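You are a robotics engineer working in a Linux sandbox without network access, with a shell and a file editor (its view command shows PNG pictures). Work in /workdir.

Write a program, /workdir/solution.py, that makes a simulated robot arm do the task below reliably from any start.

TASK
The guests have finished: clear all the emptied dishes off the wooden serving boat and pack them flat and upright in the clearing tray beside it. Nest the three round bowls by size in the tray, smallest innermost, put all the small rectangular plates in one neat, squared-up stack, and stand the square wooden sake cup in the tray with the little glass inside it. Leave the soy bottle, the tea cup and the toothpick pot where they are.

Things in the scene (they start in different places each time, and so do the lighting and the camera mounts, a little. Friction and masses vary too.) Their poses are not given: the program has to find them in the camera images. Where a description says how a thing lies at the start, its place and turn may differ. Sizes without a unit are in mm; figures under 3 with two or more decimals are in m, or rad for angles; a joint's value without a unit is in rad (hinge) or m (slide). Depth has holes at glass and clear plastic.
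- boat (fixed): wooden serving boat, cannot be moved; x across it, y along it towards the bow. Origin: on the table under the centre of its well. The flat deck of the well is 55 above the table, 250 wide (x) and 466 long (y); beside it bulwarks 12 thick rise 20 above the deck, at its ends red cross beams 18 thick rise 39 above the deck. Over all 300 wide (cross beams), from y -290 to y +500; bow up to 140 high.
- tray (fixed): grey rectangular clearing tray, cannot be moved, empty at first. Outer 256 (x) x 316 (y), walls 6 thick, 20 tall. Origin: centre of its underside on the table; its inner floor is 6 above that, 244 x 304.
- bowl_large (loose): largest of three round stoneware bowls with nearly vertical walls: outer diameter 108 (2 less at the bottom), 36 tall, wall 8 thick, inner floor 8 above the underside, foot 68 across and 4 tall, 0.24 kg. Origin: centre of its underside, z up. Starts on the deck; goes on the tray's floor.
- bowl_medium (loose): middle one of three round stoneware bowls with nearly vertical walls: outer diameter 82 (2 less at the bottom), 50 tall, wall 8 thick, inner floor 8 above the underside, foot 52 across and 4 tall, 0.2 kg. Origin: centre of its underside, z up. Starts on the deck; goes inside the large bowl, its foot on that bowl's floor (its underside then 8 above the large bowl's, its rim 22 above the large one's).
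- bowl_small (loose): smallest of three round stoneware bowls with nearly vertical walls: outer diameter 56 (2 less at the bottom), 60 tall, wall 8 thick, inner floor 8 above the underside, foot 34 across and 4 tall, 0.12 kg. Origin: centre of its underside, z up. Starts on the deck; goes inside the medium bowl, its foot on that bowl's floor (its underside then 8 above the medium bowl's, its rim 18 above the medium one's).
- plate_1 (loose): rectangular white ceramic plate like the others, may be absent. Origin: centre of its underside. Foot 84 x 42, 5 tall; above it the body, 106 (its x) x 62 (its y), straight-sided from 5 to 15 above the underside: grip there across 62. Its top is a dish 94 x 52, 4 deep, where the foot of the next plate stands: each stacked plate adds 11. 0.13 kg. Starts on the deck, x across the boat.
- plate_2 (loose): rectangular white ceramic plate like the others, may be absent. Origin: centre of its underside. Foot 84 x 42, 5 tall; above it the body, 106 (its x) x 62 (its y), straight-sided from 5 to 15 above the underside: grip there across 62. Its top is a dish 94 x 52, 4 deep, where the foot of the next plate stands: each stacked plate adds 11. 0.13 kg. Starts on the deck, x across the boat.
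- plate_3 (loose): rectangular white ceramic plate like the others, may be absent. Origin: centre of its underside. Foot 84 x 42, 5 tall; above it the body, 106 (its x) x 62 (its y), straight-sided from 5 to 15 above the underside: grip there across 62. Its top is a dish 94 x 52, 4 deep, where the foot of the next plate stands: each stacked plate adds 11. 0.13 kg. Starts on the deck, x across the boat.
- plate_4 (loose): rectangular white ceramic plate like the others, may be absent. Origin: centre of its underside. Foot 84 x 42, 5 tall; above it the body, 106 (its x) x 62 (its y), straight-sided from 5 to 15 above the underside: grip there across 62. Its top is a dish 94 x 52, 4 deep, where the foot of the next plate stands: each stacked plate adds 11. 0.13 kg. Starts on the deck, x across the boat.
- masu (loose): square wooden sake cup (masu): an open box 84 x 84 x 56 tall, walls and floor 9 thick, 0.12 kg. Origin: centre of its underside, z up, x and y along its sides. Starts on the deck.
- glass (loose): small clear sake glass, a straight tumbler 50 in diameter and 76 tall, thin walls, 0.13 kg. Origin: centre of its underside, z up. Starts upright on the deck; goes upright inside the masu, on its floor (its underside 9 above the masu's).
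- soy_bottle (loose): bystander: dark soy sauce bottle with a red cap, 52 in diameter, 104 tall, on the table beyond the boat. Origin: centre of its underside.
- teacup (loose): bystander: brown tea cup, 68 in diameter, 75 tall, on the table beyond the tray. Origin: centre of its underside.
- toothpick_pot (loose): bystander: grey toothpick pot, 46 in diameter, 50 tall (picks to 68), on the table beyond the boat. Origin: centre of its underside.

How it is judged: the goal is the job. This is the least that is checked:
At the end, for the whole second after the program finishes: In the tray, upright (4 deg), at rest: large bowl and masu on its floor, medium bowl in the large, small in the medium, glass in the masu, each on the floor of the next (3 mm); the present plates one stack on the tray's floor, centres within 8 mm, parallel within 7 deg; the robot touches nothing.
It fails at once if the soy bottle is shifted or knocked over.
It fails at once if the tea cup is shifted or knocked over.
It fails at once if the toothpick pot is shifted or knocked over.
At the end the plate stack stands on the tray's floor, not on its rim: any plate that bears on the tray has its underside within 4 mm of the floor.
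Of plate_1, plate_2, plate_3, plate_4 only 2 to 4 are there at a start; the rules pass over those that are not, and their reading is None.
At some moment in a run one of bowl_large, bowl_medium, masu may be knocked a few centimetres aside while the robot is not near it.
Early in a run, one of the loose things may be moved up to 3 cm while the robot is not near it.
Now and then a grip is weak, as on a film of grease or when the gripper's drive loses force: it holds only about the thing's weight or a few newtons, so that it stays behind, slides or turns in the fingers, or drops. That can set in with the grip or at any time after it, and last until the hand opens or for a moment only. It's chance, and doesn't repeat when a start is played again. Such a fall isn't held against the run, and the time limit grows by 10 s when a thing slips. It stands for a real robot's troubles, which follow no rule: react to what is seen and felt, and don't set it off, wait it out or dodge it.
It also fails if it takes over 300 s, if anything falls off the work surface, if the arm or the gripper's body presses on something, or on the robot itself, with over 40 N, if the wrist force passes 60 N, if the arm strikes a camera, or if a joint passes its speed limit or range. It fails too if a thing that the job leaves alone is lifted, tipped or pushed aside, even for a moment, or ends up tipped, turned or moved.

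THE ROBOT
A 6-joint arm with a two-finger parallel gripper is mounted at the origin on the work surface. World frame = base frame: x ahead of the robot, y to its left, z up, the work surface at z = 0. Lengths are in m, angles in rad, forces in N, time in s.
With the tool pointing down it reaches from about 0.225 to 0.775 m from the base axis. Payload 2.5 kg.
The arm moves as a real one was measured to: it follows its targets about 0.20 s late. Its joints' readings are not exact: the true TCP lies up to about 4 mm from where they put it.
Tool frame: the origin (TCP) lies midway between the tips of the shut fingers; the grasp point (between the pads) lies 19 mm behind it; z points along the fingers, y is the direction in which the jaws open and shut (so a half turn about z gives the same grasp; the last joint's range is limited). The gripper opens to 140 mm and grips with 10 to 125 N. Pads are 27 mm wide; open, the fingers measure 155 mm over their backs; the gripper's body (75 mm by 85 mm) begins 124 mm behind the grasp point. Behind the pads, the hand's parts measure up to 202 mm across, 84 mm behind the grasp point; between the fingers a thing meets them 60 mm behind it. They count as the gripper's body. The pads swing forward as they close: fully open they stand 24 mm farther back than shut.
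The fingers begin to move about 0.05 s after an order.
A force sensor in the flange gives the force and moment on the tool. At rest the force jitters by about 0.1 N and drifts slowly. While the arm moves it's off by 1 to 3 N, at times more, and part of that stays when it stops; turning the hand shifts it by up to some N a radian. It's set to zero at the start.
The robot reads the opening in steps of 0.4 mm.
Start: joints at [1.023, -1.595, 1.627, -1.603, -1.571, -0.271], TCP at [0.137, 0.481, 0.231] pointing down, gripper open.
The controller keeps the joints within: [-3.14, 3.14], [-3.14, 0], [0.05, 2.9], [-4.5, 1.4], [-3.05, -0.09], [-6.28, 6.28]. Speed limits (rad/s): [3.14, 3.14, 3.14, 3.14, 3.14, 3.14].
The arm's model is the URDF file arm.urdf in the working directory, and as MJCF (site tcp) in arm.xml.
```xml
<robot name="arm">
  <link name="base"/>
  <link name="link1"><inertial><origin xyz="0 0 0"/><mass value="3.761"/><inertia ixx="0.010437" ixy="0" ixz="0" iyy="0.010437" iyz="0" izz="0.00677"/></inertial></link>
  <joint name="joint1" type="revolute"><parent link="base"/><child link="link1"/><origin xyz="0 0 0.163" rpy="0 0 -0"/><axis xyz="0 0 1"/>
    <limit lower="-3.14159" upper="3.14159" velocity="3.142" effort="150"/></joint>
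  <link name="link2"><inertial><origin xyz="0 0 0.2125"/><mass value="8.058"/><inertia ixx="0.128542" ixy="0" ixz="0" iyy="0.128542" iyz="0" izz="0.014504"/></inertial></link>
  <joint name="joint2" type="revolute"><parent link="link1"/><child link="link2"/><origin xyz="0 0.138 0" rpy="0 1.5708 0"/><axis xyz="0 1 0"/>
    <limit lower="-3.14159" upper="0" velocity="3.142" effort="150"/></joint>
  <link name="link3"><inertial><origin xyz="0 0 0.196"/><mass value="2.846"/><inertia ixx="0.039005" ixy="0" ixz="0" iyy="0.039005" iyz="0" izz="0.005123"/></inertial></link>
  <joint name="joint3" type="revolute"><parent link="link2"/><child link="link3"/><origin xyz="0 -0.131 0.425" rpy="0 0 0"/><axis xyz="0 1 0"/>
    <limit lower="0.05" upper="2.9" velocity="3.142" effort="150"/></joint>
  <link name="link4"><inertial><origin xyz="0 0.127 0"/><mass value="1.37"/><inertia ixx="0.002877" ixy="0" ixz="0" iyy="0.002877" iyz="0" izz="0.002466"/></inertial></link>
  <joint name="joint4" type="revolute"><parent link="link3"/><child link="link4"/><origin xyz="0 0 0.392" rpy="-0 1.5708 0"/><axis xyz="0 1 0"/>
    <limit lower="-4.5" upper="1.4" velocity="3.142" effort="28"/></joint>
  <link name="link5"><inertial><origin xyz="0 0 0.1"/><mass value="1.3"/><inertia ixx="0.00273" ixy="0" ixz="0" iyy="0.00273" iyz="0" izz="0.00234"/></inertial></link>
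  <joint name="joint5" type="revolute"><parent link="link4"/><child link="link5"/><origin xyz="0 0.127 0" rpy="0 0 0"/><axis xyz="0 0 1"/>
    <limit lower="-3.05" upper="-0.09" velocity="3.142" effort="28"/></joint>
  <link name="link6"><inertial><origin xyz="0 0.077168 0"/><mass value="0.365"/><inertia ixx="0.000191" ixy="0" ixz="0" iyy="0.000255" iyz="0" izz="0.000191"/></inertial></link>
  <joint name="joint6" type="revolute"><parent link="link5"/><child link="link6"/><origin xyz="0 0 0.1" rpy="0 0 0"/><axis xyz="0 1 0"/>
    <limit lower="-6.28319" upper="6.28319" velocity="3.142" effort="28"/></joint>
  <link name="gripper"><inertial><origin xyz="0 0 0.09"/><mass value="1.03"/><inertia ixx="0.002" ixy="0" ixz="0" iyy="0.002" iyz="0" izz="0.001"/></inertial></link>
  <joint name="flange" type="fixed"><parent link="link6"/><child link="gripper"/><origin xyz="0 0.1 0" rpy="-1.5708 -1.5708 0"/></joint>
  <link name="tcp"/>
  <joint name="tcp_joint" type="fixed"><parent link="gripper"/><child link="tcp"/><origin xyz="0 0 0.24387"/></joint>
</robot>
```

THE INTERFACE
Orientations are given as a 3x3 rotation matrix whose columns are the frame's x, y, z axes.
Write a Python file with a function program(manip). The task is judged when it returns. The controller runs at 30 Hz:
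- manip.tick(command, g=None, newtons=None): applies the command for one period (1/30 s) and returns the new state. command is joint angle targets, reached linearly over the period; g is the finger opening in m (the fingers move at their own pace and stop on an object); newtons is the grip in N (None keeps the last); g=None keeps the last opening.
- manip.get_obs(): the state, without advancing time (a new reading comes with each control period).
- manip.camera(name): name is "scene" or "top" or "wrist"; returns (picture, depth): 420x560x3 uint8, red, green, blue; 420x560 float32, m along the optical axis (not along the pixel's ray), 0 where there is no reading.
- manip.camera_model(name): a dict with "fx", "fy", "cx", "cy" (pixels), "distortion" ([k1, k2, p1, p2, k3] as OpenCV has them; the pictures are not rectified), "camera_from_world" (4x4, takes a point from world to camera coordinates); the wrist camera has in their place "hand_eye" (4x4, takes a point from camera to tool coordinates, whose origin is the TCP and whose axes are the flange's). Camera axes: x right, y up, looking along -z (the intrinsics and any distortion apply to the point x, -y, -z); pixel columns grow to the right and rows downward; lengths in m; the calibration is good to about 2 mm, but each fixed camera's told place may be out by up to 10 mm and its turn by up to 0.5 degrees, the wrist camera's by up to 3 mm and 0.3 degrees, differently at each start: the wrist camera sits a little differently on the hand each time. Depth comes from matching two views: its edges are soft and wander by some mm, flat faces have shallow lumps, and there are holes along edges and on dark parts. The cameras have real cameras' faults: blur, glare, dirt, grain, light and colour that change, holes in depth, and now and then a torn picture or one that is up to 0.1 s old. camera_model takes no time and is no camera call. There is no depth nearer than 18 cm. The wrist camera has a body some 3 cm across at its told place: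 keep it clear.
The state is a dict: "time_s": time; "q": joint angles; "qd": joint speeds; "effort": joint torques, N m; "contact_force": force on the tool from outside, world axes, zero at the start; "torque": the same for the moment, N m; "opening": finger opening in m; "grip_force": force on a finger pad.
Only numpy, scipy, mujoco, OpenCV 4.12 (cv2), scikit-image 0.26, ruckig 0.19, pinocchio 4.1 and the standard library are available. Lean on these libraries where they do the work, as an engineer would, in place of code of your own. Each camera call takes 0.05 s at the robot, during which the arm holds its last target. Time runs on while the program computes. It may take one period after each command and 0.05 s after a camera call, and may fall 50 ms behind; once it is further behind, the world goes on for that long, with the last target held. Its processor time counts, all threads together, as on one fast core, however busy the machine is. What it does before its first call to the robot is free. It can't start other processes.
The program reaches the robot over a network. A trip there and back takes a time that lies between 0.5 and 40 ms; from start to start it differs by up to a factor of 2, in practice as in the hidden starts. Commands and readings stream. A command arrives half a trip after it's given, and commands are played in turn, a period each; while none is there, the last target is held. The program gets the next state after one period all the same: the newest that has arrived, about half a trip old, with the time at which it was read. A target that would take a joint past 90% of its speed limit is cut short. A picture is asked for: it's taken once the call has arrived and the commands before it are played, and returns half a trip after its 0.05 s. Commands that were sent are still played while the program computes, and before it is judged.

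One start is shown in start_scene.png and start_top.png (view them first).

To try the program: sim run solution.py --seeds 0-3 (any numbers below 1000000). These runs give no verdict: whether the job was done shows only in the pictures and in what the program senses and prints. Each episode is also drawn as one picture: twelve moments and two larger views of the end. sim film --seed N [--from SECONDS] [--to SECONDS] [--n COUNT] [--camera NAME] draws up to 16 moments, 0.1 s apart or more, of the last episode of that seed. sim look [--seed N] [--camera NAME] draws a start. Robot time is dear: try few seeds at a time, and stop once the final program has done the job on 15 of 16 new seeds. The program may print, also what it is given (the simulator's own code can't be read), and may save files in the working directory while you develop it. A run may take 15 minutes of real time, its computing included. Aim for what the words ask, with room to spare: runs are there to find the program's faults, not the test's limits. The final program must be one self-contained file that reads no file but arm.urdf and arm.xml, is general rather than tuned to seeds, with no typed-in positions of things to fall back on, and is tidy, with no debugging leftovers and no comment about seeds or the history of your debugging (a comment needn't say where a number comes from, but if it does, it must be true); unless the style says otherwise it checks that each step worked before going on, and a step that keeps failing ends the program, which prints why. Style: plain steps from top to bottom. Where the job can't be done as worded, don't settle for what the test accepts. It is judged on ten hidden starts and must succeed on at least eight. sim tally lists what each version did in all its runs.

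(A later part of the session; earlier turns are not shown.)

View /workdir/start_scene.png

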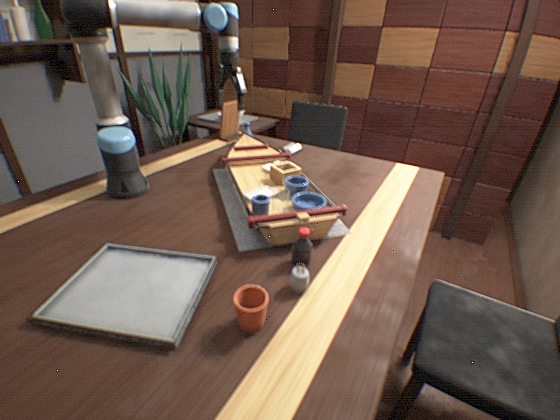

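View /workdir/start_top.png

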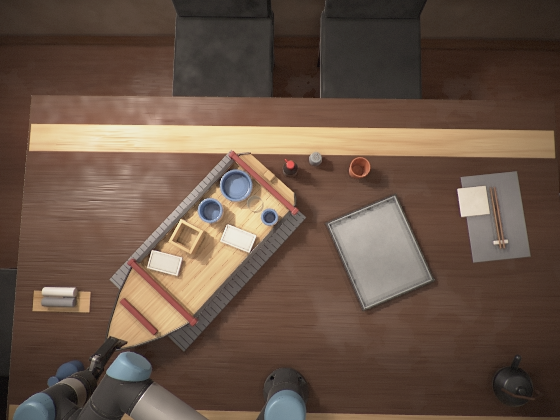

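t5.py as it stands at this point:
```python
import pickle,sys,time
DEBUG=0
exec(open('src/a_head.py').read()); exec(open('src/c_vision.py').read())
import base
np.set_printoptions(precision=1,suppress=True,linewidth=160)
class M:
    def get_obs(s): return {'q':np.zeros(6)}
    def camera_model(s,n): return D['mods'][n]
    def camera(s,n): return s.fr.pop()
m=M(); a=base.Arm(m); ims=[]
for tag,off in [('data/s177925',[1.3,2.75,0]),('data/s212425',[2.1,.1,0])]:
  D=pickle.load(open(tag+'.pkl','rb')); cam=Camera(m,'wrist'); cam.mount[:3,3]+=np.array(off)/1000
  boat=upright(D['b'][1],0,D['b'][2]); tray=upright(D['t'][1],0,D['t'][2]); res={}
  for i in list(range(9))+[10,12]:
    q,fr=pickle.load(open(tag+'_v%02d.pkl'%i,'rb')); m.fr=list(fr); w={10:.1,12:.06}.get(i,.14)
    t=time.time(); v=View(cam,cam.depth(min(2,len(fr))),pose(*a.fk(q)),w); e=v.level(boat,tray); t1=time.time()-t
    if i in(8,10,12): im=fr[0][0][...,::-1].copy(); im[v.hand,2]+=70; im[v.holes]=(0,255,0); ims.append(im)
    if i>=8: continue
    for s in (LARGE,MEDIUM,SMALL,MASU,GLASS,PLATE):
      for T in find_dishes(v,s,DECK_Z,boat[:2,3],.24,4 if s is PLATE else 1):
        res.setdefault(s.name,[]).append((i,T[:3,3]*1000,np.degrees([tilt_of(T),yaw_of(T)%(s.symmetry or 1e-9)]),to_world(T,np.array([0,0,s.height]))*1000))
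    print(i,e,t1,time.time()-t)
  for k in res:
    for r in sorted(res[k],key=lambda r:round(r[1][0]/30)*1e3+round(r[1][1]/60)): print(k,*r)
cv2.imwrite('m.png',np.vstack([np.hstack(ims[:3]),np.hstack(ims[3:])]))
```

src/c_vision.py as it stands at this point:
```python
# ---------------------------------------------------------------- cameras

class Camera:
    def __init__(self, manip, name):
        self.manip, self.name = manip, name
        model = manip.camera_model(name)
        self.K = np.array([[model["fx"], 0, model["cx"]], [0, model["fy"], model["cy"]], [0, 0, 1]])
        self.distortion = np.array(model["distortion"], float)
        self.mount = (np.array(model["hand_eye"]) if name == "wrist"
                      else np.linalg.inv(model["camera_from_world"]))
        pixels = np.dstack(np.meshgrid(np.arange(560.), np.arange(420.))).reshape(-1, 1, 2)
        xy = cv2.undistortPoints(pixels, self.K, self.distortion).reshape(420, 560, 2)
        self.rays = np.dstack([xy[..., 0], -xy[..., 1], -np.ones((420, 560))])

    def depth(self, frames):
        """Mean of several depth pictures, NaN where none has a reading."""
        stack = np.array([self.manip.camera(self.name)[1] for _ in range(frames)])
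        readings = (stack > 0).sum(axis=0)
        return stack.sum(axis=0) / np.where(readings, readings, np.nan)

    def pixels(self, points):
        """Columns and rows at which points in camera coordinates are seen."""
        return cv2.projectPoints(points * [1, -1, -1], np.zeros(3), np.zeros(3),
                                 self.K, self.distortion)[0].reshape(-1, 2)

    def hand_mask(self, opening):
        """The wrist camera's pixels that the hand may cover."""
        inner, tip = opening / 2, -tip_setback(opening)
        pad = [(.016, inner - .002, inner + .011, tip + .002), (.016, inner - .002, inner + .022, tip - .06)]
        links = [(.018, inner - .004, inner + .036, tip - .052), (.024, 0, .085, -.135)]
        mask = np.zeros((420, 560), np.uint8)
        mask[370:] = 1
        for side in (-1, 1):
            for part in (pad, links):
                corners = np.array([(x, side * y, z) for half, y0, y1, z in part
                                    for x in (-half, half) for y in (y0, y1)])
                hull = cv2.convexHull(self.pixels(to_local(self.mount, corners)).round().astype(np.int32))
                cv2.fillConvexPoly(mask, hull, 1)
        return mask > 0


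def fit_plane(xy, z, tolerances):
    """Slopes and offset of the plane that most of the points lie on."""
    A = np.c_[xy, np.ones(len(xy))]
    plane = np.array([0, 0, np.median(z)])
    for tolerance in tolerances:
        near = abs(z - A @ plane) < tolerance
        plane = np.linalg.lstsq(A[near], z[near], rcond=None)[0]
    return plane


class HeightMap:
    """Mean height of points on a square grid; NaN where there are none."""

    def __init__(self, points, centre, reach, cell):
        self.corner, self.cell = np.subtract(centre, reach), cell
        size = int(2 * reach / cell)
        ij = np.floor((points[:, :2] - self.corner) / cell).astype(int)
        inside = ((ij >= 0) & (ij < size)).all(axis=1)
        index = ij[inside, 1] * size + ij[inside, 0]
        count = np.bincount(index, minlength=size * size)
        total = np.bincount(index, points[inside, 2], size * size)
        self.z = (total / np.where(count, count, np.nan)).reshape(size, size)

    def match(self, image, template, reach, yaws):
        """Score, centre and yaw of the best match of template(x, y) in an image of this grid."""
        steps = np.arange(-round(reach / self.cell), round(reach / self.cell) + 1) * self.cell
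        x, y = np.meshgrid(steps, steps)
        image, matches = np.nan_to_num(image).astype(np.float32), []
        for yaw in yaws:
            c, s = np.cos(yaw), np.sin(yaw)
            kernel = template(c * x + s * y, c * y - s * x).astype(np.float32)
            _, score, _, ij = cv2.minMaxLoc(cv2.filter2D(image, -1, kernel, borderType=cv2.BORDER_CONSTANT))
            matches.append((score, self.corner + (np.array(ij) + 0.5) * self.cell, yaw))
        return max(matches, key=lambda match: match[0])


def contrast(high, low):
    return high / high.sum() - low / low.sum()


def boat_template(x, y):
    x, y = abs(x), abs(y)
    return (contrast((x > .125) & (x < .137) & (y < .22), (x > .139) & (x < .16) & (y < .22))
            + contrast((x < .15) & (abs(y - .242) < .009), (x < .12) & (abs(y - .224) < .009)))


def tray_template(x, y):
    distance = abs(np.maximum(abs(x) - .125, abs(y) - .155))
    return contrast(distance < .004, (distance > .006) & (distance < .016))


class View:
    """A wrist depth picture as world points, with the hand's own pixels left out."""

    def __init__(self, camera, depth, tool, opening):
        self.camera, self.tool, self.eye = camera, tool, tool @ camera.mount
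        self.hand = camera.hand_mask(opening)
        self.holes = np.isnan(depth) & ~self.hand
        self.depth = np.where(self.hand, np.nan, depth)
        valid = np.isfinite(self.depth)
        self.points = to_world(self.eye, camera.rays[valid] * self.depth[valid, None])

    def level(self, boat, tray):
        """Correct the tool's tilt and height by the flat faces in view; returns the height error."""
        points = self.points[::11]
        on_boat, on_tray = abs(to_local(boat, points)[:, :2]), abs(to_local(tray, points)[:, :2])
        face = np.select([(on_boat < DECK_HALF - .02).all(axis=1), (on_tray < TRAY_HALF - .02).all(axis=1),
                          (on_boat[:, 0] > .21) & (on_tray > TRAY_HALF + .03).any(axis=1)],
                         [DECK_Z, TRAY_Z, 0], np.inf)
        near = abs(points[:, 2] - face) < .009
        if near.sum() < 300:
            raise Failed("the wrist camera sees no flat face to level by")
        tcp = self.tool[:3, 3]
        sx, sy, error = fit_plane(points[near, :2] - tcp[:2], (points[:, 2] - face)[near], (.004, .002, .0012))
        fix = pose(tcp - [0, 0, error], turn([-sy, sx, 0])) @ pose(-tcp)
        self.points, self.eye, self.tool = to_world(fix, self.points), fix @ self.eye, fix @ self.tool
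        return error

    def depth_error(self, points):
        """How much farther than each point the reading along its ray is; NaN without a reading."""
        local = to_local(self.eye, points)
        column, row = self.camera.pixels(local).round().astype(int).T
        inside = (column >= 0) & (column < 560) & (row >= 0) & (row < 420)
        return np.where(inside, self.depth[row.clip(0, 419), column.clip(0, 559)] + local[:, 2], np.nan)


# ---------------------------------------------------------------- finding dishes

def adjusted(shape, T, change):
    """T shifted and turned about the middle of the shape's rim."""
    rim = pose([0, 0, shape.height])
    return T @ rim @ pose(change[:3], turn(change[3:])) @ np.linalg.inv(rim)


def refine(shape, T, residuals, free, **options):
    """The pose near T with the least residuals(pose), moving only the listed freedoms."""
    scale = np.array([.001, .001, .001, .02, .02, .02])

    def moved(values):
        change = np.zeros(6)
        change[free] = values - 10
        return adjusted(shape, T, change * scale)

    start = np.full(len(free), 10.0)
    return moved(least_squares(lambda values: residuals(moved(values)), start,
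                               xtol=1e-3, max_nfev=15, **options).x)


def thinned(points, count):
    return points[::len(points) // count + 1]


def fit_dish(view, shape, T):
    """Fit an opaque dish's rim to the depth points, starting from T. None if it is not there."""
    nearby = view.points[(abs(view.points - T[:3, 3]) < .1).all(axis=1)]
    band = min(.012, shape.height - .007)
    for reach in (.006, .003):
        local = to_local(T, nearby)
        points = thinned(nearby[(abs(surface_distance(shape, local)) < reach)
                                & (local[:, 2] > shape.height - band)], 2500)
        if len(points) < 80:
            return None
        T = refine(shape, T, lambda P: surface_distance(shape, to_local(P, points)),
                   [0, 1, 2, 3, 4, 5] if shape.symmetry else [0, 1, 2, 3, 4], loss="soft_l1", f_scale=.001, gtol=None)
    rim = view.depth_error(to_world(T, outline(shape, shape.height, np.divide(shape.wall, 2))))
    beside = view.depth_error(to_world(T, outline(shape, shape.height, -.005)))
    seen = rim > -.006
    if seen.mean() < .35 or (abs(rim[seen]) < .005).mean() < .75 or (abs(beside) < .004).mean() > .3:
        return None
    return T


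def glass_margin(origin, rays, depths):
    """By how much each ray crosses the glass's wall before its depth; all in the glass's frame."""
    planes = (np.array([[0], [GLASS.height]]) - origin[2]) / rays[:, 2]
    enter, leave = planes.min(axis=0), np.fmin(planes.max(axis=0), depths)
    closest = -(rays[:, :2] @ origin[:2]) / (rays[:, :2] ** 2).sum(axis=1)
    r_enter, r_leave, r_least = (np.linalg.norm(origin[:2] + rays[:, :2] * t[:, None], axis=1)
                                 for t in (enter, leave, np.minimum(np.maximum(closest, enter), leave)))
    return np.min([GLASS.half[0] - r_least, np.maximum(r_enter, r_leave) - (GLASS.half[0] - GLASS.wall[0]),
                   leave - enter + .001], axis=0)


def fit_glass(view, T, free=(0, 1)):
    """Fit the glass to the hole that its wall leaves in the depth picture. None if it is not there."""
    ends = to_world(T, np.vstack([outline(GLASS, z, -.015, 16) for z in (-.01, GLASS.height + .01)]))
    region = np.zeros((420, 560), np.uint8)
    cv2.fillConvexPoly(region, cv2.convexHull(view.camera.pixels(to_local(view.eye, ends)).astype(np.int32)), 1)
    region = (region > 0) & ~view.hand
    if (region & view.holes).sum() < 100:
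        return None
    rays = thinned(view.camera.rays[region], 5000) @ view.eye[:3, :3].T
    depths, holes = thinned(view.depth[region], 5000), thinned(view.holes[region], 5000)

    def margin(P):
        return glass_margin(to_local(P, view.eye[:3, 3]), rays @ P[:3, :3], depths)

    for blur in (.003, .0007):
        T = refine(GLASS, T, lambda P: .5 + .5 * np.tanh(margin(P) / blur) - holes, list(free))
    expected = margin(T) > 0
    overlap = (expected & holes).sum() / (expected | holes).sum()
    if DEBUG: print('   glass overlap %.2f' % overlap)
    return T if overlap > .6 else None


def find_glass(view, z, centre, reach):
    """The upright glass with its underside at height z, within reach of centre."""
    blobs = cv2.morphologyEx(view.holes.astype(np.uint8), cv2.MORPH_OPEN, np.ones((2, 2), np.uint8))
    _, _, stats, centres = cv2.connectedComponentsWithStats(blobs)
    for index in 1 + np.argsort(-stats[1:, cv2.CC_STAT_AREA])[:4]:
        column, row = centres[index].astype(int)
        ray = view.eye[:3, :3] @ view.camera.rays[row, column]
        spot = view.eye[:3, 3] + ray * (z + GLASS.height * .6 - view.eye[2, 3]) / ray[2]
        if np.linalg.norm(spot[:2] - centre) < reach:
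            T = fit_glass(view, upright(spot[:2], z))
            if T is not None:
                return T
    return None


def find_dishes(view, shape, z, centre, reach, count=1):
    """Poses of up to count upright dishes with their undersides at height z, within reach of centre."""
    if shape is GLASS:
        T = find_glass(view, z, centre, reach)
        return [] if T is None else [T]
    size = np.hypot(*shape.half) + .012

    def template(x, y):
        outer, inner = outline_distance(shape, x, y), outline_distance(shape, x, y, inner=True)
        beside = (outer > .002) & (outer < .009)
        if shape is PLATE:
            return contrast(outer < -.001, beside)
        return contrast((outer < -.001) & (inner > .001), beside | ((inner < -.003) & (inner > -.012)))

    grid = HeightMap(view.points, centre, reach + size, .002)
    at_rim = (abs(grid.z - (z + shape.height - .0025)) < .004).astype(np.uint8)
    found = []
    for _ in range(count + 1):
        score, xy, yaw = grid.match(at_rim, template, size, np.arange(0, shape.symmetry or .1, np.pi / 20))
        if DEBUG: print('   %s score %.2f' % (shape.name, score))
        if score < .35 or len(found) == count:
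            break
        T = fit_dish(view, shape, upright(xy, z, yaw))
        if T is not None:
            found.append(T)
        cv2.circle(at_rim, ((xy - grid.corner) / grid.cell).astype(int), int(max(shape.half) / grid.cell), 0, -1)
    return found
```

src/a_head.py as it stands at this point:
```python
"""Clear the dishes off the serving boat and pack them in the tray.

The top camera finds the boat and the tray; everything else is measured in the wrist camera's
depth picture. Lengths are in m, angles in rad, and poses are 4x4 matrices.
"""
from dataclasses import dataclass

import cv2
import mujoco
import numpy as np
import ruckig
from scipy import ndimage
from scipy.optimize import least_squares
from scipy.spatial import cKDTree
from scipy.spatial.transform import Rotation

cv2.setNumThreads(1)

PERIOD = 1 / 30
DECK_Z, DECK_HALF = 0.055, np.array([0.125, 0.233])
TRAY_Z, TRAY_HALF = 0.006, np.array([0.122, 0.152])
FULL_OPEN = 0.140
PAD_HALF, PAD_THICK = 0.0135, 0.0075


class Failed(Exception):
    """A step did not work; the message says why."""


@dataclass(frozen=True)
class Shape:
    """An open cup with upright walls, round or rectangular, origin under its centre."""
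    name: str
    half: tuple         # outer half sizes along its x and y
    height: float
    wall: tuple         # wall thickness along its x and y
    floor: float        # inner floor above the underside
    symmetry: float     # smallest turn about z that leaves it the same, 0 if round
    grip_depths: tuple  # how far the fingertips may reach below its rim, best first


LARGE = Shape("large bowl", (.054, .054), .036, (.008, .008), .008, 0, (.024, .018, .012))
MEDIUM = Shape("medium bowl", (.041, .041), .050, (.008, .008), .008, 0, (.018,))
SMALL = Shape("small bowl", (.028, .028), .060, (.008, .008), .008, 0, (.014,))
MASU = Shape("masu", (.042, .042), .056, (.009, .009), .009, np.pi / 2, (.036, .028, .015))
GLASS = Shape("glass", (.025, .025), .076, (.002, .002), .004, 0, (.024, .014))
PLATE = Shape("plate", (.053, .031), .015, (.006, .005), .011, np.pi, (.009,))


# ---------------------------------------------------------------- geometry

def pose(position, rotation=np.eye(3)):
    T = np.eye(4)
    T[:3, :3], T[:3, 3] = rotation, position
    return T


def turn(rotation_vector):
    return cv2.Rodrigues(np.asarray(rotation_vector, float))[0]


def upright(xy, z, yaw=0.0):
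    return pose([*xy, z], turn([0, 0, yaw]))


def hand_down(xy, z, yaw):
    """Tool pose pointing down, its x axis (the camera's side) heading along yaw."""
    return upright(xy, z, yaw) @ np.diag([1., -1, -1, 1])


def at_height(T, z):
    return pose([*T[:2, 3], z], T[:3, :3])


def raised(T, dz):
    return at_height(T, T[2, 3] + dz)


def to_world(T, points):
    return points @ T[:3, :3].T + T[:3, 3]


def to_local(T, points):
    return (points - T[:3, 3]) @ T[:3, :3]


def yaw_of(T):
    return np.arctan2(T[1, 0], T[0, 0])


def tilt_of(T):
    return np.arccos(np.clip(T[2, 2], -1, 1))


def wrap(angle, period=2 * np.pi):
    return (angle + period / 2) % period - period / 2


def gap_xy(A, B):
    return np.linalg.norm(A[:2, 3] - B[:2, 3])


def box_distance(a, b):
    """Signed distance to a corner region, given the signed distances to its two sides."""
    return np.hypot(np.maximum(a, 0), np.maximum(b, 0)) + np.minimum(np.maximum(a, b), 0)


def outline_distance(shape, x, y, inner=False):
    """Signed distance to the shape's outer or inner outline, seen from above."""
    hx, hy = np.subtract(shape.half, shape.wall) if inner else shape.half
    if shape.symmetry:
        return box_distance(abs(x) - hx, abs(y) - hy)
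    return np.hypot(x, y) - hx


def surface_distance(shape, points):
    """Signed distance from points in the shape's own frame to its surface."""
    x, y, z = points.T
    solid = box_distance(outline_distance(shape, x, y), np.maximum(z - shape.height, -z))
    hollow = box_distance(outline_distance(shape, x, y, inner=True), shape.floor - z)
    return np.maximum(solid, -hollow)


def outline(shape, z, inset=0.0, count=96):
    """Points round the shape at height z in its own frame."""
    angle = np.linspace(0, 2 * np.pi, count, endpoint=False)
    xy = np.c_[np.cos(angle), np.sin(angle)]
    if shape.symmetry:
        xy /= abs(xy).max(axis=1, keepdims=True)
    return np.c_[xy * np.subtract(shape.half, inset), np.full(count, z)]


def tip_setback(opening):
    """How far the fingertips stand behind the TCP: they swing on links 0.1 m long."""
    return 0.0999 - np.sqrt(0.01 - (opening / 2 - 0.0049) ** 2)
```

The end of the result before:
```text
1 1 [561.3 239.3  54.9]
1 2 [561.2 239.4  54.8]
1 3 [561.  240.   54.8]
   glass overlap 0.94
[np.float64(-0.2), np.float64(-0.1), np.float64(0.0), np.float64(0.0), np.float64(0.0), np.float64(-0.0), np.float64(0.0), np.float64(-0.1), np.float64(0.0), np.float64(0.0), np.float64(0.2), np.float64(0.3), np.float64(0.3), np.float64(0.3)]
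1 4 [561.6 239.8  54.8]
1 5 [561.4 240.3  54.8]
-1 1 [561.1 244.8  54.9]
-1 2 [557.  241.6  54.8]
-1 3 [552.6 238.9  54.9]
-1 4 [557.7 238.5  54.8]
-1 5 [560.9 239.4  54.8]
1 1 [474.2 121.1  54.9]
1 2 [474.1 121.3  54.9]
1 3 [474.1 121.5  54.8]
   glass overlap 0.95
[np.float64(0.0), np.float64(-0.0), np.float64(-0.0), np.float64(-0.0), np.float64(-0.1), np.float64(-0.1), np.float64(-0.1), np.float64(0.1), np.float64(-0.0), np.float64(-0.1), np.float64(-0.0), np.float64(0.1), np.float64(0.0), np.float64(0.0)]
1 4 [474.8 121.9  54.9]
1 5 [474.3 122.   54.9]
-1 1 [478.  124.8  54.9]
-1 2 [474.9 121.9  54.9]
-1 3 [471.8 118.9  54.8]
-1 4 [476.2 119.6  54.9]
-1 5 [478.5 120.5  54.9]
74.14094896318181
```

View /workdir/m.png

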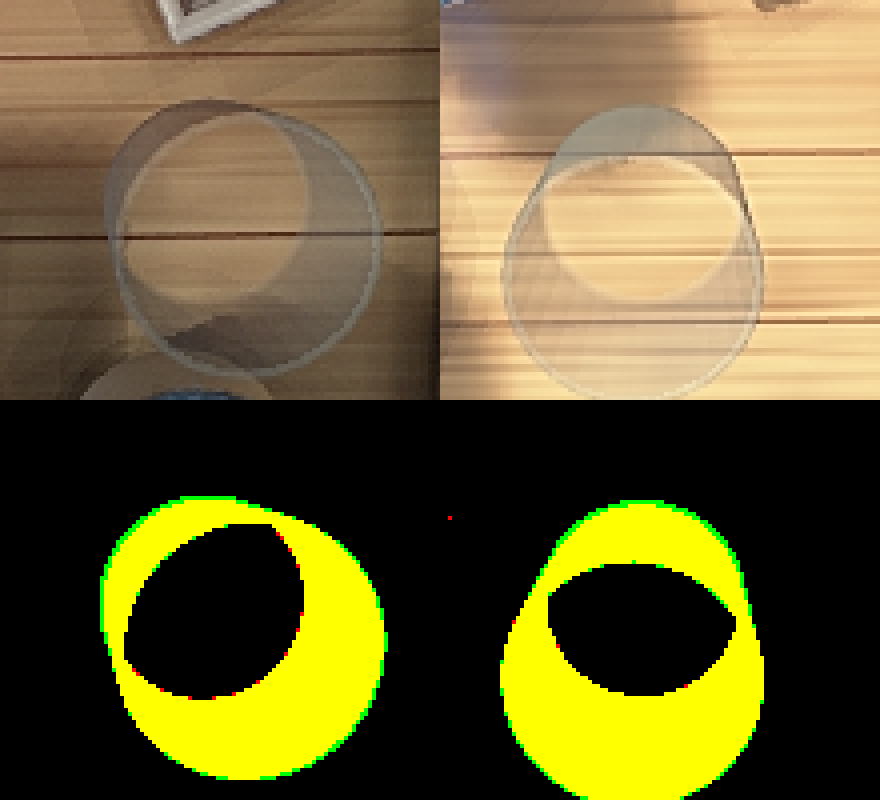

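```bash
cd /workdir; cat > src/b_arm.py <<'E'
# ---------------------------------------------------------------- arm

def path_between(start, end, bend=0.0):
    """Tool poses from start to end, swinging round the base; bend pulls the middle towards the base."""
    def coordinates(T):
        azimuth, yaw = np.arctan2(T[1, 3], T[0, 3]), np.arctan2(T[0, 1], -T[1, 1])
        lean = Rotation.from_matrix(hand_down((0, 0), 0, yaw)[:3, :3].T @ T[:3, :3]).as_rotvec()
        return np.r_[np.hypot(*T[:2, 3]), azimuth, T[2, 3], wrap(yaw - azimuth), lean]

    a, b = coordinates(start), coordinates(end)
    poses = []
    for s in np.linspace(0, 1, 3 + int(np.linalg.norm((b - a) * [60, 30, 60, 10, 10, 10, 10]))):
        radius, azimuth, z, yaw, *lean = a + s * (b - a)
        xy = (radius - bend * np.sin(np.pi * s)) * np.array([np.cos(azimuth), np.sin(azimuth)])
        poses.append(hand_down(xy, z, azimuth + yaw) @ pose([0, 0, 0], turn(lean)))
    return poses


class Arm:
    """Moves the tool. Poses are true ones: the known errors of the joint readings are taken out."""

    def __init__(self, manip):
        self.manip = manip
        self.model = mujoco.MjModel.from_xml_path("arm.xml")
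        self.data = mujoco.MjData(self.model)
        self.state = manip.get_obs()
        self.command = np.array(self.state["q"], float)
        self.z_error = self.yaw_error = 0.0

    def forward(self, q):
        self.data.qpos[:] = q
        mujoco.mj_kinematics(self.model, self.data)
        site = self.data.site("tcp")
        return pose(site.xpos - [0, 0, self.z_error], site.xmat.reshape(3, 3) @ turn([0, 0, self.yaw_error]))

    def inverse(self, T, q):
        """Joint angles near q that put the tool at T, or None."""
        q, jacobian = q.copy(), np.zeros((6, 6))
        for _ in range(40):
            now = self.forward(q)
            error = np.r_[T[:3, 3] - now[:3, 3], Rotation.from_matrix(T[:3, :3] @ now[:3, :3].T).as_rotvec()]
            if abs(error).max() < 1e-5:
                low, high = self.model.jnt_range.T
                return q if ((q > low + .1) & (q < high - .1)).all() else None
            mujoco.mj_comPos(self.model, self.data)
            mujoco.mj_jacSite(self.model, self.data, jacobian[:3], jacobian[3:], self.model.site("tcp").id)
            step = np.linalg.solve(jacobian.T @ jacobian + 1e-6 * np.eye(6), jacobian.T @ error)
            q += step * min(1, .4 / abs(step).max())
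        return None

    def reaches(self, T):
        """Whether the tool can stand at T, neither stretched out nor close to the base."""
        q = self.inverse(T, np.array([np.arctan2(T[1, 3], T[0, 3]) - .3, -1.3, 1.5, -1.8, -1.57, -.3]))
        return q is not None and q[2] > .22 and np.hypot(*T[:2, 3]) > .23

    @property
    def tool(self):
        return self.forward(self.state["q"])

    @property
    def goal(self):
        return self.forward(self.command)

    @property
    def opening(self):
        return self.state["opening"]

    def tick(self, opening=None, newtons=None):
        self.state = self.manip.tick(self.command, opening, newtons)
        if DEBUG: LOG.append((self.state['time_s'], *self.tool[:3, 3], self.opening, self.state['grip_force'], *self.state['contact_force'], *self.state['torque']))

    def wait(self, seconds):
        for _ in range(round(seconds / PERIOD)):
            self.tick()

    def settle(self, tolerance=.0004, stop=lambda: False):
        """Wait until the lagging arm has caught up with its target. False if stop() came first."""
        for _ in range(25):
            self.tick()
            if stop():
                return False
            if abs(self.state["q"] - self.command).max() * .5 < tolerance:
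                break
        return True

    def set_opening(self, opening, newtons=None):
        """Move the fingers and wait until they have stopped."""
        readings = []
        for _ in range(60):
            self.tick(opening, newtons)
            readings.append(self.opening)
            if abs(self.opening - opening) < .001 or (len(readings) > 8 and np.ptp(readings[-4:]) < .0005):
                break

    def move(self, target, speed=.55, accel=1.6, bend=0.0, tolerance=.002, stop=lambda: False):
        """Move the tool to target. If stop() comes true on the way, halt and return False."""
        poses, knots = path_between(self.goal, target, bend), [self.command]
        for T in poses[1:]:
            knots.append(self.inverse(T, knots[-1]))
            if knots[-1] is None:
                raise Failed(f"the arm cannot reach {T[:3, 3].round(3)}")
        share = np.linspace(0, 1, len(poses))
        length = np.linalg.norm(np.diff([T[:3, 3] for T in poses], axis=0), axis=1).sum() + 1e-6
        swing = abs(np.diff(knots, axis=0)).max() / share[1] + 1e-6
        plan, timing = ruckig.InputParameter(1), ruckig.Trajectory(1)
        plan.target_position = [1]
        plan.max_velocity = [min(speed / length, 2.2 / swing, 30)]
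        plan.max_acceleration = [min(accel / length, 6 / swing, 900)]
        plan.max_jerk = [8 * plan.max_acceleration[0]]
        ruckig.Ruckig(1).calculate(plan, timing)
        joints_at = CubicSpline(share, knots)
        for t in np.arange(PERIOD, timing.duration + PERIOD, PERIOD):
            self.command = joints_at(timing.at_time(min(t, timing.duration))[0][0])
            self.tick()
            if stop():
                return False
        return self.settle(tolerance, stop)

    def probe(self, target, speed, newtons):
        """Move slowly to target; stop where the tool meets that much force. True if it did."""
        self.wait(PERIOD * 2)
        rest = np.array(self.state["contact_force"])
        heading = target[:3, 3] - self.goal[:3, 3]
        heading /= np.linalg.norm(heading)
        if self.move(target, speed, tolerance=.0004,
                     stop=lambda: (rest - self.state["contact_force"]) @ heading > newtons):
            return False
        self.command = np.array(self.state["q"], float)
        self.wait(.2)
        return True


E
sed -i 's/^from scipy import ndimage/from scipy.interpolate import CubicSpline/; /cKDTree/d' src/a_head.py
python3 - <<'E'
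s=open('src/c_vision.py').read()
s=s.replace('''        valid = np.isfinite(self.depth)
        self.points = to_world(self.eye, camera.rays[valid] * self.depth[valid, None])
''','''        valid = np.isfinite(self.depth)
        self.points = to_world(self.eye, camera.rays[valid] * self.depth[valid, None])
        step = cv2.morphologyEx(np.nan_to_num(self.depth), cv2.MORPH_GRADIENT, np.ones((3, 3), np.uint8))
        self.solid = step[valid] < .005  # false for the points that a soft edge smears through the air
''')
s=s.replace('''        if T is not None:
            found.append(T)''','''        if T is not None and not (shape is PLATE and rim_seen(view, shape, T) < .6):
            found.append(T)''')
s=s.replace('''    rim = view.depth_error(to_world(T, outline(shape, shape.height, np.divide(shape.wall, 2))))
    beside = view.depth_error(to_world(T, outline(shape, shape.height, -.005)))
    seen = rim > -.006
    if seen.mean() < .35 or (abs(rim[seen]) < .005).mean() < .75 or (abs(beside) < .004).mean() > .3:
        return None
    return T
''','''    beside = view.depth_error(to_world(T, outline(shape, shape.height, -.005)))
    return T if rim_seen(view, shape, T) > .25 and (abs(beside) < .003).mean() < .3 else None
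''')
s=s.replace('''def fit_dish(''','''def rim_seen(view, shape, T):
    """The share of the rim that is seen in its place, less twice the share that is seen to be absent."""
    error = view.depth_error(to_world(T, outline(shape, shape.height, np.divide(shape.wall, 2))))
    return (abs(error) < .005).mean() - 2 * (error > .008).mean()


def fit_dish(''')
s=s.replace("        if DEBUG: print('   %s score %.2f' % (shape.name, score))\n","")
open('src/c_vision.py','w').write(s)
E
cat > src/d_task.py <<'E'
# ---------------------------------------------------------------- planning

@dataclass(eq=False)
class Dish:
    shape: Shape
    pose: np.ndarray
    base: "Dish" = None   # the dish it goes into or onto; None for the tray's floor
    packed: bool = False

    def points(self):
        return to_world(self.pose, np.vstack([outline(self.shape, z, count=48)
                                              for z in np.linspace(0, self.shape.height, 4)]))


@dataclass
class Grasp:
    tool: np.ndarray
    width: float      # of the dish between the pads
    opening: float    # of the fingers on the way in and out
    clearance: float


def wall_points(T, half, z):
    """Points along the top of a rectangular wall."""
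    wall = Shape("wall", half, z, (0, 0), 0, np.pi, ())
    return to_world(T, outline(wall, z, count=320))


def finger_clearance(tool, width, opening, points):
    """Least distance from the fingers and their links to the points, beside the dish or under the tips."""
    x, y, z = to_local(tool, points).T
    above_tips = -tip_setback(width) - z
    back = opening / 2 + PAD_THICK + np.interp(above_tips, [.028, .06], [0, .024])
    across = box_distance(abs(x) - PAD_HALF - np.interp(above_tips, [.035, .06], [0, .006]),
                          np.maximum(abs(y) - back, width / 2 - abs(y)))
    return box_distance(across, -2 * above_tips).min(initial=.05)


def around(points, T, reach):
    return points[np.linalg.norm(points[:, :2] - T[:2, 3], axis=1) < reach]


def plan_grasp(arm, dish, obstacles, prefer):
    """The grasp across the dish with most room for the fingers and a yaw near prefer."""
    shape, options = dish.shape, []
    obstacles = thinned(around(obstacles, dish.pose, .125), 2500)
    frame = dish.pose if tilt_of(dish.pose) > .05 else upright(dish.pose[:2, 3], dish.pose[2, 3], yaw_of(dish.pose))
    azimuth = np.arctan2(dish.pose[1, 3], dish.pose[0, 3])
    for step, yaw in enumerate(np.arange(0, 2 * np.pi, np.pi / 2 if shape.symmetry else np.pi / 18)):
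        heading = yaw_of(frame) + yaw
        if abs(wrap(heading - azimuth)) > 1.9:
            continue
        width = 2 * shape.half[1 - step % 2]
        for rank, depth in enumerate(shape.grip_depths):
            tool = frame @ hand_down((0, 0), shape.height - depth - tip_setback(width), yaw)
            for play in (.006, .003):
                clearance = finger_clearance(tool, width, width + 2 * play, obstacles)
                cost = (.0015 * rank + .0005 * abs(wrap(heading - prefer)) + .4 * (.006 - play)
                        + .1 * (width - 2 * min(shape.half)) - min(clearance, .008))
                options.append((cost, Grasp(tool, width, width + 2 * play, clearance)))
    for _, grasp in sorted(options, key=lambda option: option[0]):
        if arm.reaches(grasp.tool):
            return grasp
    raise Failed(f"the {shape.name} is out of reach")


def tray_layout(tray):
    """Places on the tray's floor by shape, mirrored so that they are nearest to the robot."""
    layouts = [{LARGE: tray @ upright((0, -.078 * sy), TRAY_Z),
                MASU: tray @ upright((-.058 * sx, .078 * sy), TRAY_Z),
                PLATE: tray @ upright((.057 * sx, .074 * sy), TRAY_Z, np.pi / 2)}
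               for sx in (-1, 1) for sy in (-1, 1)]
    return min(layouts, key=lambda layout: sum(
        (np.hypot(*T[:2, 3]) - .45) ** 4 * (2 if shape is PLATE else 1) for shape, T in layout.items()))


# ---------------------------------------------------------------- the job

class Job:
    """The robot, what it knows of the table, and the steps of the work."""

    def __init__(self, manip):
        self.arm = Arm(manip)
        self.top, self.wrist = Camera(manip, "top"), Camera(manip, "wrist")
        self.boat = self.tray = self.layout = self.bystanders = None
        self.dishes = []

    def say(self, text):
        print(f"{self.arm.state['time_s']:6.1f} s  {text}")

    def glance(self):
        """A wrist view from where the arm stands."""
        self.arm.settle()
        view = View(self.wrist, self.wrist.depth(2), self.arm.tool, self.arm.opening)
        if DEBUG: save_view(self, view)
        return view

    def look(self, xy, z, yaw=None, ahead=.075, **move):
        """A levelled wrist view of the spot xy, with the TCP at height z and ahead short of the spot."""
        self.arm.move(self.viewpoint(xy, z, yaw, ahead), **move)
        view = self.glance()
        self.arm.z_error += view.level(self.boat, self.tray)
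        return view

    def viewpoint(self, xy, z, yaw=None, ahead=.075):
        azimuth = np.arctan2(xy[1], xy[0])
        yaw = azimuth if yaw is None else yaw
        for swing in (0, .4, -.4, .8, -.8, 1.2, -1.2, 1.6, -1.6):
            T = hand_down(xy, z, yaw + swing) @ pose([-ahead, 0, 0])
            if self.arm.reaches(T) and abs(wrap(yaw + swing - azimuth)) < 2.1:
                return T
        raise Failed(f"the arm cannot get a view of {np.round(xy, 3)}")

    def rise(self, z=TRAVEL_Z):
        if self.arm.goal[2, 3] < z - .002:
            self.arm.move(at_height(self.arm.goal, z), tolerance=.008)

    def fixed_points(self):
        """Points along the tops of the tray's and the boat's walls, and on the bystanders."""
        rails = np.vstack([wall_points(self.boat, DECK_HALF + out, .075) for out in (0, .012)])
        beams = np.vstack([wall_points(self.boat @ pose([0, y, 0]), (.15, .009), .094) for y in (-.242, .242)])
        return np.vstack([rails, beams, wall_points(self.tray, TRAY_HALF, .02), self.bystanders])

    def obstacles(self, dish, view=None):
        """Points on all but the given dish: from the view, and from memory for what it cannot show."""
        remembered = np.vstack([self.fixed_points()] + [other.points() for other in self.dishes if other is not dish])
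        if view is None:
            return remembered
        glass = [other.points() for other in self.dishes if other is not dish and other.shape is GLASS]
        seen = view.points[view.solid][::5]
        seen = seen[surface_distance(dish.shape, to_local(dish.pose, seen)) > .004]
        return np.vstack([seen, remembered[~(view.depth_error(remembered) > .012)], *glass])

    def find_boat_and_tray(self):
        """Find both roughly, and whatever else stands on the table, with the top camera."""
        points = to_world(self.top.mount, (self.top.rays * self.top.depth(10)[..., None]).reshape(-1, 3))
        radius = np.hypot(points[:, 0], points[:, 1])
        points = points[(points[:, 0] > 0) & (radius > .15) & (radius < 1) & (abs(points[:, 2] - .05) < .11)]
        points[:, 2] -= np.c_[points[:, :2], np.ones(len(points))] @ fit_plane(points[:, :2], points[:, 2], (.02, .01, .005))
        grid = HeightMap(points, (.3, 0), .7, .005)
        yaws = np.radians(np.arange(0, 180, 3))
        boat_score, xy, yaw = grid.match(grid.z.clip(0, .095), boat_template, .3, yaws)
        self.boat = upright(xy, 0, yaw)
        points = points[(abs(to_local(self.boat, points)[:, :2]) > (.165, .31)).any(axis=1)]
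        tray_score, xy, yaw = grid.match(grid.z.clip(0, .015), tray_template, .22, yaws)
        self.tray = upright(xy, 0, yaw)
        if DEBUG: print(boat_score, tray_score, self.boat[:2, 3], self.tray[:2, 3])
        if boat_score < .04 or tray_score < .004:
            raise Failed("the top camera does not show the boat and the tray")
        self.bystanders = points[points[:, 2] > .03][::2]

    def calibrate_on_fingers(self):
        """Shift the wrist camera's mount so that it sees the open pads where they are."""
        points = to_world(self.wrist.mount, (self.wrist.rays * self.wrist.depth(4)[..., None]).reshape(-1, 3))
        points = points[(abs(points[:, 0]) < .02) & (abs(points[:, 2] + .04) < .015)]
        offsets = []
        for side in (-1, 1):
            pad = points[abs(points[:, 1] - side * self.arm.opening / 2) < .012]
            if len(pad) < 100:
                raise Failed("the wrist camera does not see the fingers")
            face = np.median(pad[pad[:, 0] < .006, 1])
            offsets.append([np.median(pad[side * (pad[:, 1] - face) > .0015, 0]) - PAD_HALF, face])
        self.wrist.mount[:2, 3] -= np.mean(offsets, axis=0)
        if DEBUG: print('fingers', np.round(offsets, 4))

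    def refine_fixture(self, T, points, template, reach, top):
        grid = HeightMap(points, T[:2, 3], reach + .04, .002)
        _, xy, yaw = grid.match(grid.z.clip(top - .04, top), template, reach,
                                yaw_of(T) + np.radians(np.arange(-4, 4.1, .5)))
        return upright(xy, 0, yaw)

    def measure_tray(self):
        """Locate the tray exactly, then touch its floor to calibrate the wrist camera's height."""
        arm, centre = self.arm, self.tray[:2, 3]
        azimuth = np.arctan2(centre[1], centre[0])
        self.rise(.26)
        arm.tick(0.0, 20)
        view = self.look(centre, .24, azimuth + wrap(yaw_of(self.tray) - azimuth, np.pi / 2), ahead=.07)
        self.tray = self.refine_fixture(self.tray, view.points, tray_template, .22, .02)
        self.layout = tray_layout(self.tray)
        spot = hand_down((centre + arm.goal[:2, 3]) / 2, TRAY_Z, yaw_of(arm.goal))
        arm.move(raised(spot, .007), speed=.35, tolerance=.0004)
        if not arm.probe(raised(spot, -.006), .008, 3):
            raise Failed("the fingers do not feel the tray's floor")
        error = arm.tool[2, 3] - TRAY_Z
        arm.z_error += error
        self.wrist.mount[2, 3] -= error
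        if DEBUG: print('touch', error, arm.z_error, self.tray[:2, 3])
        self.rise()
        arm.tick(FULL_OPEN)

    def view_deck(self):
        """Two views that cover the deck, the nearer to the hand first."""
        centre = self.boat[:2, 3]
        azimuth = np.arctan2(centre[1], centre[0])
        spots = sorted((to_world(self.boat, np.array([0, y, 0]))[:2] for y in (-.1, .1)),
                       key=lambda xy: np.linalg.norm(xy - self.arm.goal[:2, 3]))
        self.rise(.2)
        return [self.look(xy, .27, azimuth + wrap(yaw_of(self.boat) - azimuth, np.pi)) for xy in spots]

    def on_deck(self, view, shape):
        poses = find_dishes(view, shape, DECK_Z, self.boat[:2, 3], .24, 4 if shape is PLATE else 1)
        return [T for T in poses if (abs(to_local(self.boat, T[:3, 3])[:2]) < DECK_HALF).all()]

    def survey_deck(self):
        """Find the dishes in two views; their disagreement gives the error of the hand's yaw."""
        first, second = self.view_deck()
        dishes, shifts = [], []
        for shape in (MASU, GLASS, LARGE, MEDIUM, SMALL, PLATE):
            poses = self.on_deck(second, shape)
            for T in self.on_deck(first, shape):
                twins = [other for other in poses if gap_xy(T, other) < .04]
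                if twins:
                    shifts.append(twins[0][:2, 3] - T[:2, 3])
                elif shape is PLATE or not poses:
                    poses.append(T)
            if len(poses) < (2 if shape is PLATE else 1):
                raise Failed(f"the {shape.name} is not seen on the deck")
            dishes += [Dish(shape, T) for T in poses]
        if len(shifts) < 3:
            raise Failed("the two views of the deck have too little in common")
        baseline, shift = second.tool[:2, 3] - first.tool[:2, 3], np.median(shifts, axis=0)
        error = (baseline[1] * shift[0] - baseline[0] * shift[1]) / (baseline @ baseline)
        self.arm.yaw_error += error
        fixes = [view.tool @ upright((0, 0), 0, error) @ np.linalg.inv(view.tool) for view in (first, second)]
        points = np.vstack([to_world(fix, view.points) for fix, view in zip(fixes, (first, second))])
        self.boat = self.refine_fixture(self.boat, points, boat_template, .3, .094)
        self.dishes = dishes
        masu, glass, large, medium, small = dishes[:5]
        glass.base, medium.base, small.base = masu, large, medium
        if DEBUG: print('yaw', np.degrees(error), shift, self.boat[:2, 3])
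        self.say(f"found the bowls, the masu, the glass and {len(dishes) - 5} plates")

    def next_dish(self):
        """The first dish in order whose base is in place and which leaves the fingers room."""
        ready = [dish for dish in self.dishes if not dish.packed and (dish.base is None or dish.base.packed)]
        room = {}
        for dish in ready:
            room[dish] = plan_grasp(self.arm, dish, self.obstacles(dish), yaw_of(self.arm.goal)).clearance
            if room[dish] > .005:
                break
        dish = max(room, key=room.get)
        if dish.shape is PLATE:
            stack = [other for other in self.dishes if other.packed and other.shape is PLATE]
            dish.base = max(stack, key=lambda plate: plate.pose[2, 3], default=None)
        return dish

    def spot(self, view, dish):
        """Update the dish's pose from the view, if it is about where it was. True if so."""
        shape, T = dish.shape, dish.pose
        if tilt_of(T) > .1:
            found = [fit_glass(view, T, range(5)) if shape is GLASS else fit_dish(view, shape, T)]
        else:
            found = find_dishes(view, shape, T[2, 3], T[:2, 3], .04 if shape is PLATE else .08)
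        if not found or found[0] is None:
            return False
        if DEBUG: print('    spot', shape.name, ((found[0] - T)[:3, 3] * 1000).round(1), np.degrees(tilt_of(found[0])).round(1))
        dish.pose = found[0]
        return True

    def pick(self, dish):
        """Look at the dish, grip it and lift it off. Returns the grasp."""
        arm, name = self.arm, dish.shape.name
        arm.tick(FULL_OPEN)
        self.rise()
        grasp = plan_grasp(arm, dish, self.obstacles(dish), np.arctan2(dish.pose[1, 3], dish.pose[0, 3]))
        view = self.look(dish.pose[:2, 3], TRAVEL_Z, yaw_of(grasp.tool))
        if not self.spot(view, dish):
            raise Failed(f"the {name} is not where it was")
        grasp = plan_grasp(arm, dish, self.obstacles(dish, view), yaw_of(arm.goal))
        if DEBUG: print('    grasp', name, round(grasp.clearance, 4), grasp.width, grasp.opening, grasp.tool[:3, 3].round(3))
        arm.tick(grasp.opening)
        arm.move(grasp.tool @ pose([0, 0, (grasp.tool[2, 3] - TRAVEL_Z + .01) / -grasp.tool[2, 2]]), tolerance=.001)
        arm.move(grasp.tool @ pose([0, 0, -max(dish.shape.grip_depths) - .004]), speed=.3, tolerance=.001)
        if arm.probe(grasp.tool, .04, 8):
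            raise Failed(f"the fingers met something on the way down to the {name}")
        arm.set_opening(0.0, GRIP_NEWTONS)
        if DEBUG: print('    closed', arm.opening, arm.state['grip_force'])
        if abs(arm.opening - grasp.width) > .005:
            raise Failed(f"the fingers closed to {arm.opening * 1000:.0f} mm on the {name}")
        return grasp

    def in_hand(self, view, dish, held):
        """The dish's pose in the tool frame, measured starting from held."""
        T = view.tool @ held
        T = fit_glass(view, T, range(5)) if dish.shape is GLASS else fit_dish(view, dish.shape, T)
        if T is None:
            raise Failed(f"the {dish.shape.name} is not seen in the hand")
        now = np.linalg.inv(view.tool) @ T
        if DEBUG: print('    in hand', ((now - held)[:3, 3] * 1000).round(1), np.degrees(Rotation.from_matrix(now[:3, :3] @ held[:3, :3].T).as_rotvec()).round(1))
        return now

    def destination(self, dish):
        if dish.base is None:
            return self.layout[dish.shape]
        base = dish.base
        return upright(base.pose[:2, 3], base.pose[2, 3] + base.shape.floor, yaw_of(base.pose))

    def plan_release(self, dish, grasp, held, obstacles):
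        """The tool pose that sets the held dish in its place with room to open the fingers."""
        shape, place, options = dish.shape, self.destination(dish), []
        obstacles = thinned(around(obstacles, place, .14), 1500)
        obstacles = obstacles[obstacles[:, 2] > place[2, 3] + .006]
        azimuth = np.arctan2(place[1, 3], place[0, 3])
        shifts = (0,) if dish.base else (0, -.008, .008, -.016, .016)
        for yaw in np.arange(0, 2 * np.pi, shape.symmetry or np.pi / 8):
            for dx, dy in product(shifts, shifts):
                T = place @ upright((dx, dy), 0, yaw)
                tool = T @ np.linalg.inv(held)
                if abs(wrap(yaw_of(tool) - azimuth)) > 1.9:
                    break
                room = finger_clearance(tool, grasp.width, grasp.width + RELEASE, obstacles)
                if dish.base is None:
                    room = min(room, outline_distance(shape, *to_local(T, obstacles)[:, :2].T).min(initial=1))
                cost = .001 * abs(wrap(yaw_of(tool) - yaw_of(self.arm.goal))) + .1 * np.hypot(dx, dy) - min(room, .008)
                options.append((cost, room, tool))
        for _, room, tool in sorted(options, key=lambda option: option[0]):
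            if self.arm.reaches(tool):
                if DEBUG: print('    release room', round(room, 4))
                return tool
        raise Failed(f"the place for the {shape.name} is out of reach")

    def height_over(self, dish, poses):
        """The height at which the dish's underside clears all that lies along the tool poses."""
        points = self.obstacles(dish)
        distance = cKDTree([T[:2, 3] for T in poses]).query(points[:, :2])[0]
        return points[distance < np.hypot(*dish.shape.half) + .035, 2].max(initial=.02) + .014

    def carry(self, dish, grasp):
        """Carry the gripped dish low and clear of the bystanders to where its place is in view."""
        arm, start = self.arm, self.arm.goal
        held = np.linalg.inv(grasp.tool) @ dish.pose
        release = self.plan_release(dish, grasp, held, self.obstacles(dish))
        place = self.destination(dish)
        rim = dish.base.pose[2, 3] + dish.base.shape.height if dish.base else .02
        end = self.viewpoint(place[:2, 3], TRAVEL_Z, yaw_of(release), ahead=.105)

        def risk(bend):
            xy = np.array([T[:2, 3] for T in path_between(start, end, bend)])
            nearest = cKDTree(self.bystanders[:, :2]).query(xy)[0]
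            return np.maximum(.16 - nearest, 0).mean() + .05 * bend + (np.hypot(*xy.T).min() < .25)

        bend = min((0, .04, .08, .12), key=risk)
        z = held[2, 3] + self.height_over(dish, path_between(start, end, bend) + path_between(end, release))

        def dropped():
            if arm.opening < grasp.width - .008:
                dish.pose = arm.tool @ held
                raise Failed(f"the {dish.shape.name} slipped out of the fingers")

        arm.move(at_height(start, max(z, start[2, 3] + .02)), speed=.2, accel=.8, stop=dropped)
        held = self.in_hand(self.glance(), dish, held)
        view = self.look(place[:2, 3], max(z, rim + .075), yaw_of(end), ahead=.105,
                         speed=.35, accel=.8, bend=bend, stop=dropped)
        held = self.in_hand(view, dish, held)
        dish.pose = view.tool @ held
        if dish.base and not self.spot(view, dish.base):
            raise Failed(f"the {dish.base.shape.name} is not where it was")
        return held, view

    def place(self, dish, grasp, held, view):
        """Lower the dish into its place by feel and let go."""
        arm = self.arm
        tool = self.plan_release(dish, grasp, held, self.obstacles(dish, view))
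        arm.move(at_height(tool, arm.goal[2, 3]), speed=.25, accel=.8, tolerance=.001)
        depth = dish.base.shape.height - dish.base.shape.floor if dish.base else 0
        arm.move(raised(tool, depth + .005), speed=.2, accel=.8, tolerance=.0005)
        if depth > .01 and not arm.probe(raised(tool, depth - .006), .025, 5):
            arm.move(raised(tool, .004), speed=.1, accel=.8, tolerance=.0005)
        touched = arm.probe(raised(tool, -.003), .012, 4)
        dish.pose = arm.tool @ held
        if DEBUG: print('    touched', touched, ((arm.tool - tool)[:3, 3] * 1000).round(1))
        arm.set_opening(grasp.width + RELEASE)
        arm.move(raised(arm.goal, .03), speed=.15, tolerance=.01)

    def seated(self, dish):
        """Whether the dish, as last seen, stands upright in its place."""
        place = self.destination(dish)
        if tilt_of(dish.pose) > np.radians(2.5) or abs(dish.pose[2, 3] - place[2, 3]) > .002:
            return False
        if dish.base is None:
            return (abs(to_local(self.tray, dish.points())[:, :2]) < TRAY_HALF + .003).all()
        if dish.shape is PLATE:
            return gap_xy(dish.pose, place) < .003 and abs(wrap(yaw_of(dish.pose) - yaw_of(place), np.pi)) < .04
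        return gap_xy(dish.pose, place) < .014

    def check(self, dish):
        self.rise()
        self.arm.tick(FULL_OPEN)
        view = self.look(dish.pose[:2, 3], TRAVEL_Z, yaw_of(self.arm.goal))
        if not self.spot(view, dish) or not self.seated(dish):
            raise Failed(f"the {dish.shape.name} does not sit in its place")
        if DEBUG: print('    off', (to_local(self.destination(dish), dish.pose[:3, 3]) * 1000).round(1))
        dish.packed = True
        self.say(f"packed the {dish.shape.name}")


def program(manip):
    job = Job(manip)
    try:
        job.find_boat_and_tray()
        job.calibrate_on_fingers()
        job.measure_tray()
        job.survey_deck()
        while not all(dish.packed for dish in job.dishes):
            dish = job.next_dish()
            grasp = job.pick(dish)
            held, view = job.carry(dish, grasp)
            job.place(dish, grasp, held, view)
            job.check(dish)
    except Failed as why:
        job.say(f"stopped: {why}")
        if DEBUG:
            job.arm.wait(1); job.glance()
    if DEBUG: save_log(job)
E
cat > src/z_debug.py <<'E'

import pickle, os
DEBUG = True
LOG, VIEWS = [], []
def save_view(job, view):
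    VIEWS.append(dict(t=job.arm.state['time_s'], view=view, opening=job.arm.opening, mount=job.wrist.mount.copy(), boat=job.boat, tray=job.tray,
        dishes=[(d.shape.name, d.pose.copy(), d.packed) for d in job.dishes]))
def save_log(job):
    tag = 'data/r%03d_%03d' % (abs(job.boat[0, 3]) * 1000, abs(job.tray[1, 3]) * 1000)
    print('saved', tag)
    np.save(tag + '_log.npy', np.array(LOG))
    for v in VIEWS:
        w = v.pop('view'); v['tool'] = w.tool; v['depth'] = np.nan_to_num(w.depth * 2e4).clip(0, 65535).astype('u2')
    pickle.dump((job.bystanders, VIEWS[-110:]), open(tag + '.pkl', 'wb'))
E
python3 - <<'E'
s=open('src/a_head.py').read()
s=s.replace("from dataclasses import dataclass\n","from dataclasses import dataclass\nfrom itertools import product\n")
s=s.replace("from scipy.spatial.transform","from scipy.spatial import cKDTree\nfrom scipy.spatial.transform")
s=s.replace("PAD_HALF, PAD_THICK = 0.0135, 0.0075\n","""PAD_HALF, PAD_THICK = 0.0135, 0.0075
GRIP_NEWTONS = 35
RELEASE = 0.010     # how much the fingers open to let go
TRAVEL_Z = 0.16     # TCP height at which the empty hand clears everything
""")
open('src/a_head.py','w').write(s)
E
cat > build.sh <<'E'
cat src/[a-y]_*.py src/z_debug.py > dev.py
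E
sh build.sh; sim run dev.py --seeds 1
```

```text
seed 1: ran (50.48 s, 4.98 s of it while the program computed)
  peaks (forces smoothed over 0.04 s; joint_speed as a share of its limit): {'wrist_N': 27.62, 'joint_speed': 0.64}
  printed:
    0.08115936815738678 0.00823816005140543 [0.5425 0.1725] [ 0.3975 -0.2225]
    fingers [[-0.0017 -0.0727]
     [-0.0018  0.0672]]
    touch -0.0007562085740133182 0.0013667615969093546 [ 0.4045 -0.2395]
       glass overlap 0.98
       glass overlap 0.93
    yaw 1.0562247525110309 [0.00311933 0.00199745] [0.5455 0.1555]
      12.5 s  found the bowls, the masu, the glass and 4 plates
        spot masu [-2.2 -2.1  0. ] 0.1
        grasp masu 0.011 0.084 0.096 [0.533 0.059 0.068]
        closed 0.08311099999999999 37.80622601509094
        release room 0.0154
        in hand [0.6 0.1 0.1] [-0.3  0.5  0.4]
        in hand [-0.1  0.  -0.1] [ 0. -0. -0.]
        release room 0.0159
        touched True [ 0.3 -0.4  0.2]
        spot masu [-0.8  0.3 -0.3] 0.0
        off [ 0.   0.5 -0.1]
      31.0 s  packed the masu
       glass overlap 0.95
        spot glass [-5.3 -1.2  0. ] 0.0
        grasp glass 0.0107 0.05 0.062 [ 0.631 -0.003  0.105]
        closed 0.047875 35.172246638685465
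        release room 0.0104
       glass overlap 0.98
        in hand [-2.   0.4  5.8] [ 0.1 -0.3 -0. ]
       glass overlap 0.98
        in hand [ 0.1 -0.1 -0.5] [-0.  0.  0.]
        spot masu [ 0.3 -0.1 -0. ] 0.2
        release room 0.0187
        touched False [-0.1  0.1 -2.9]
       glass overlap 0.99
        spot glass [1.9 0.5 0. ] 0.0
      47.9 s  stopped: the glass does not sit in its place
    saved data/r545_239
seed 1 drawn, picture: /workdir/pics/film_7_1.png
1 run
```

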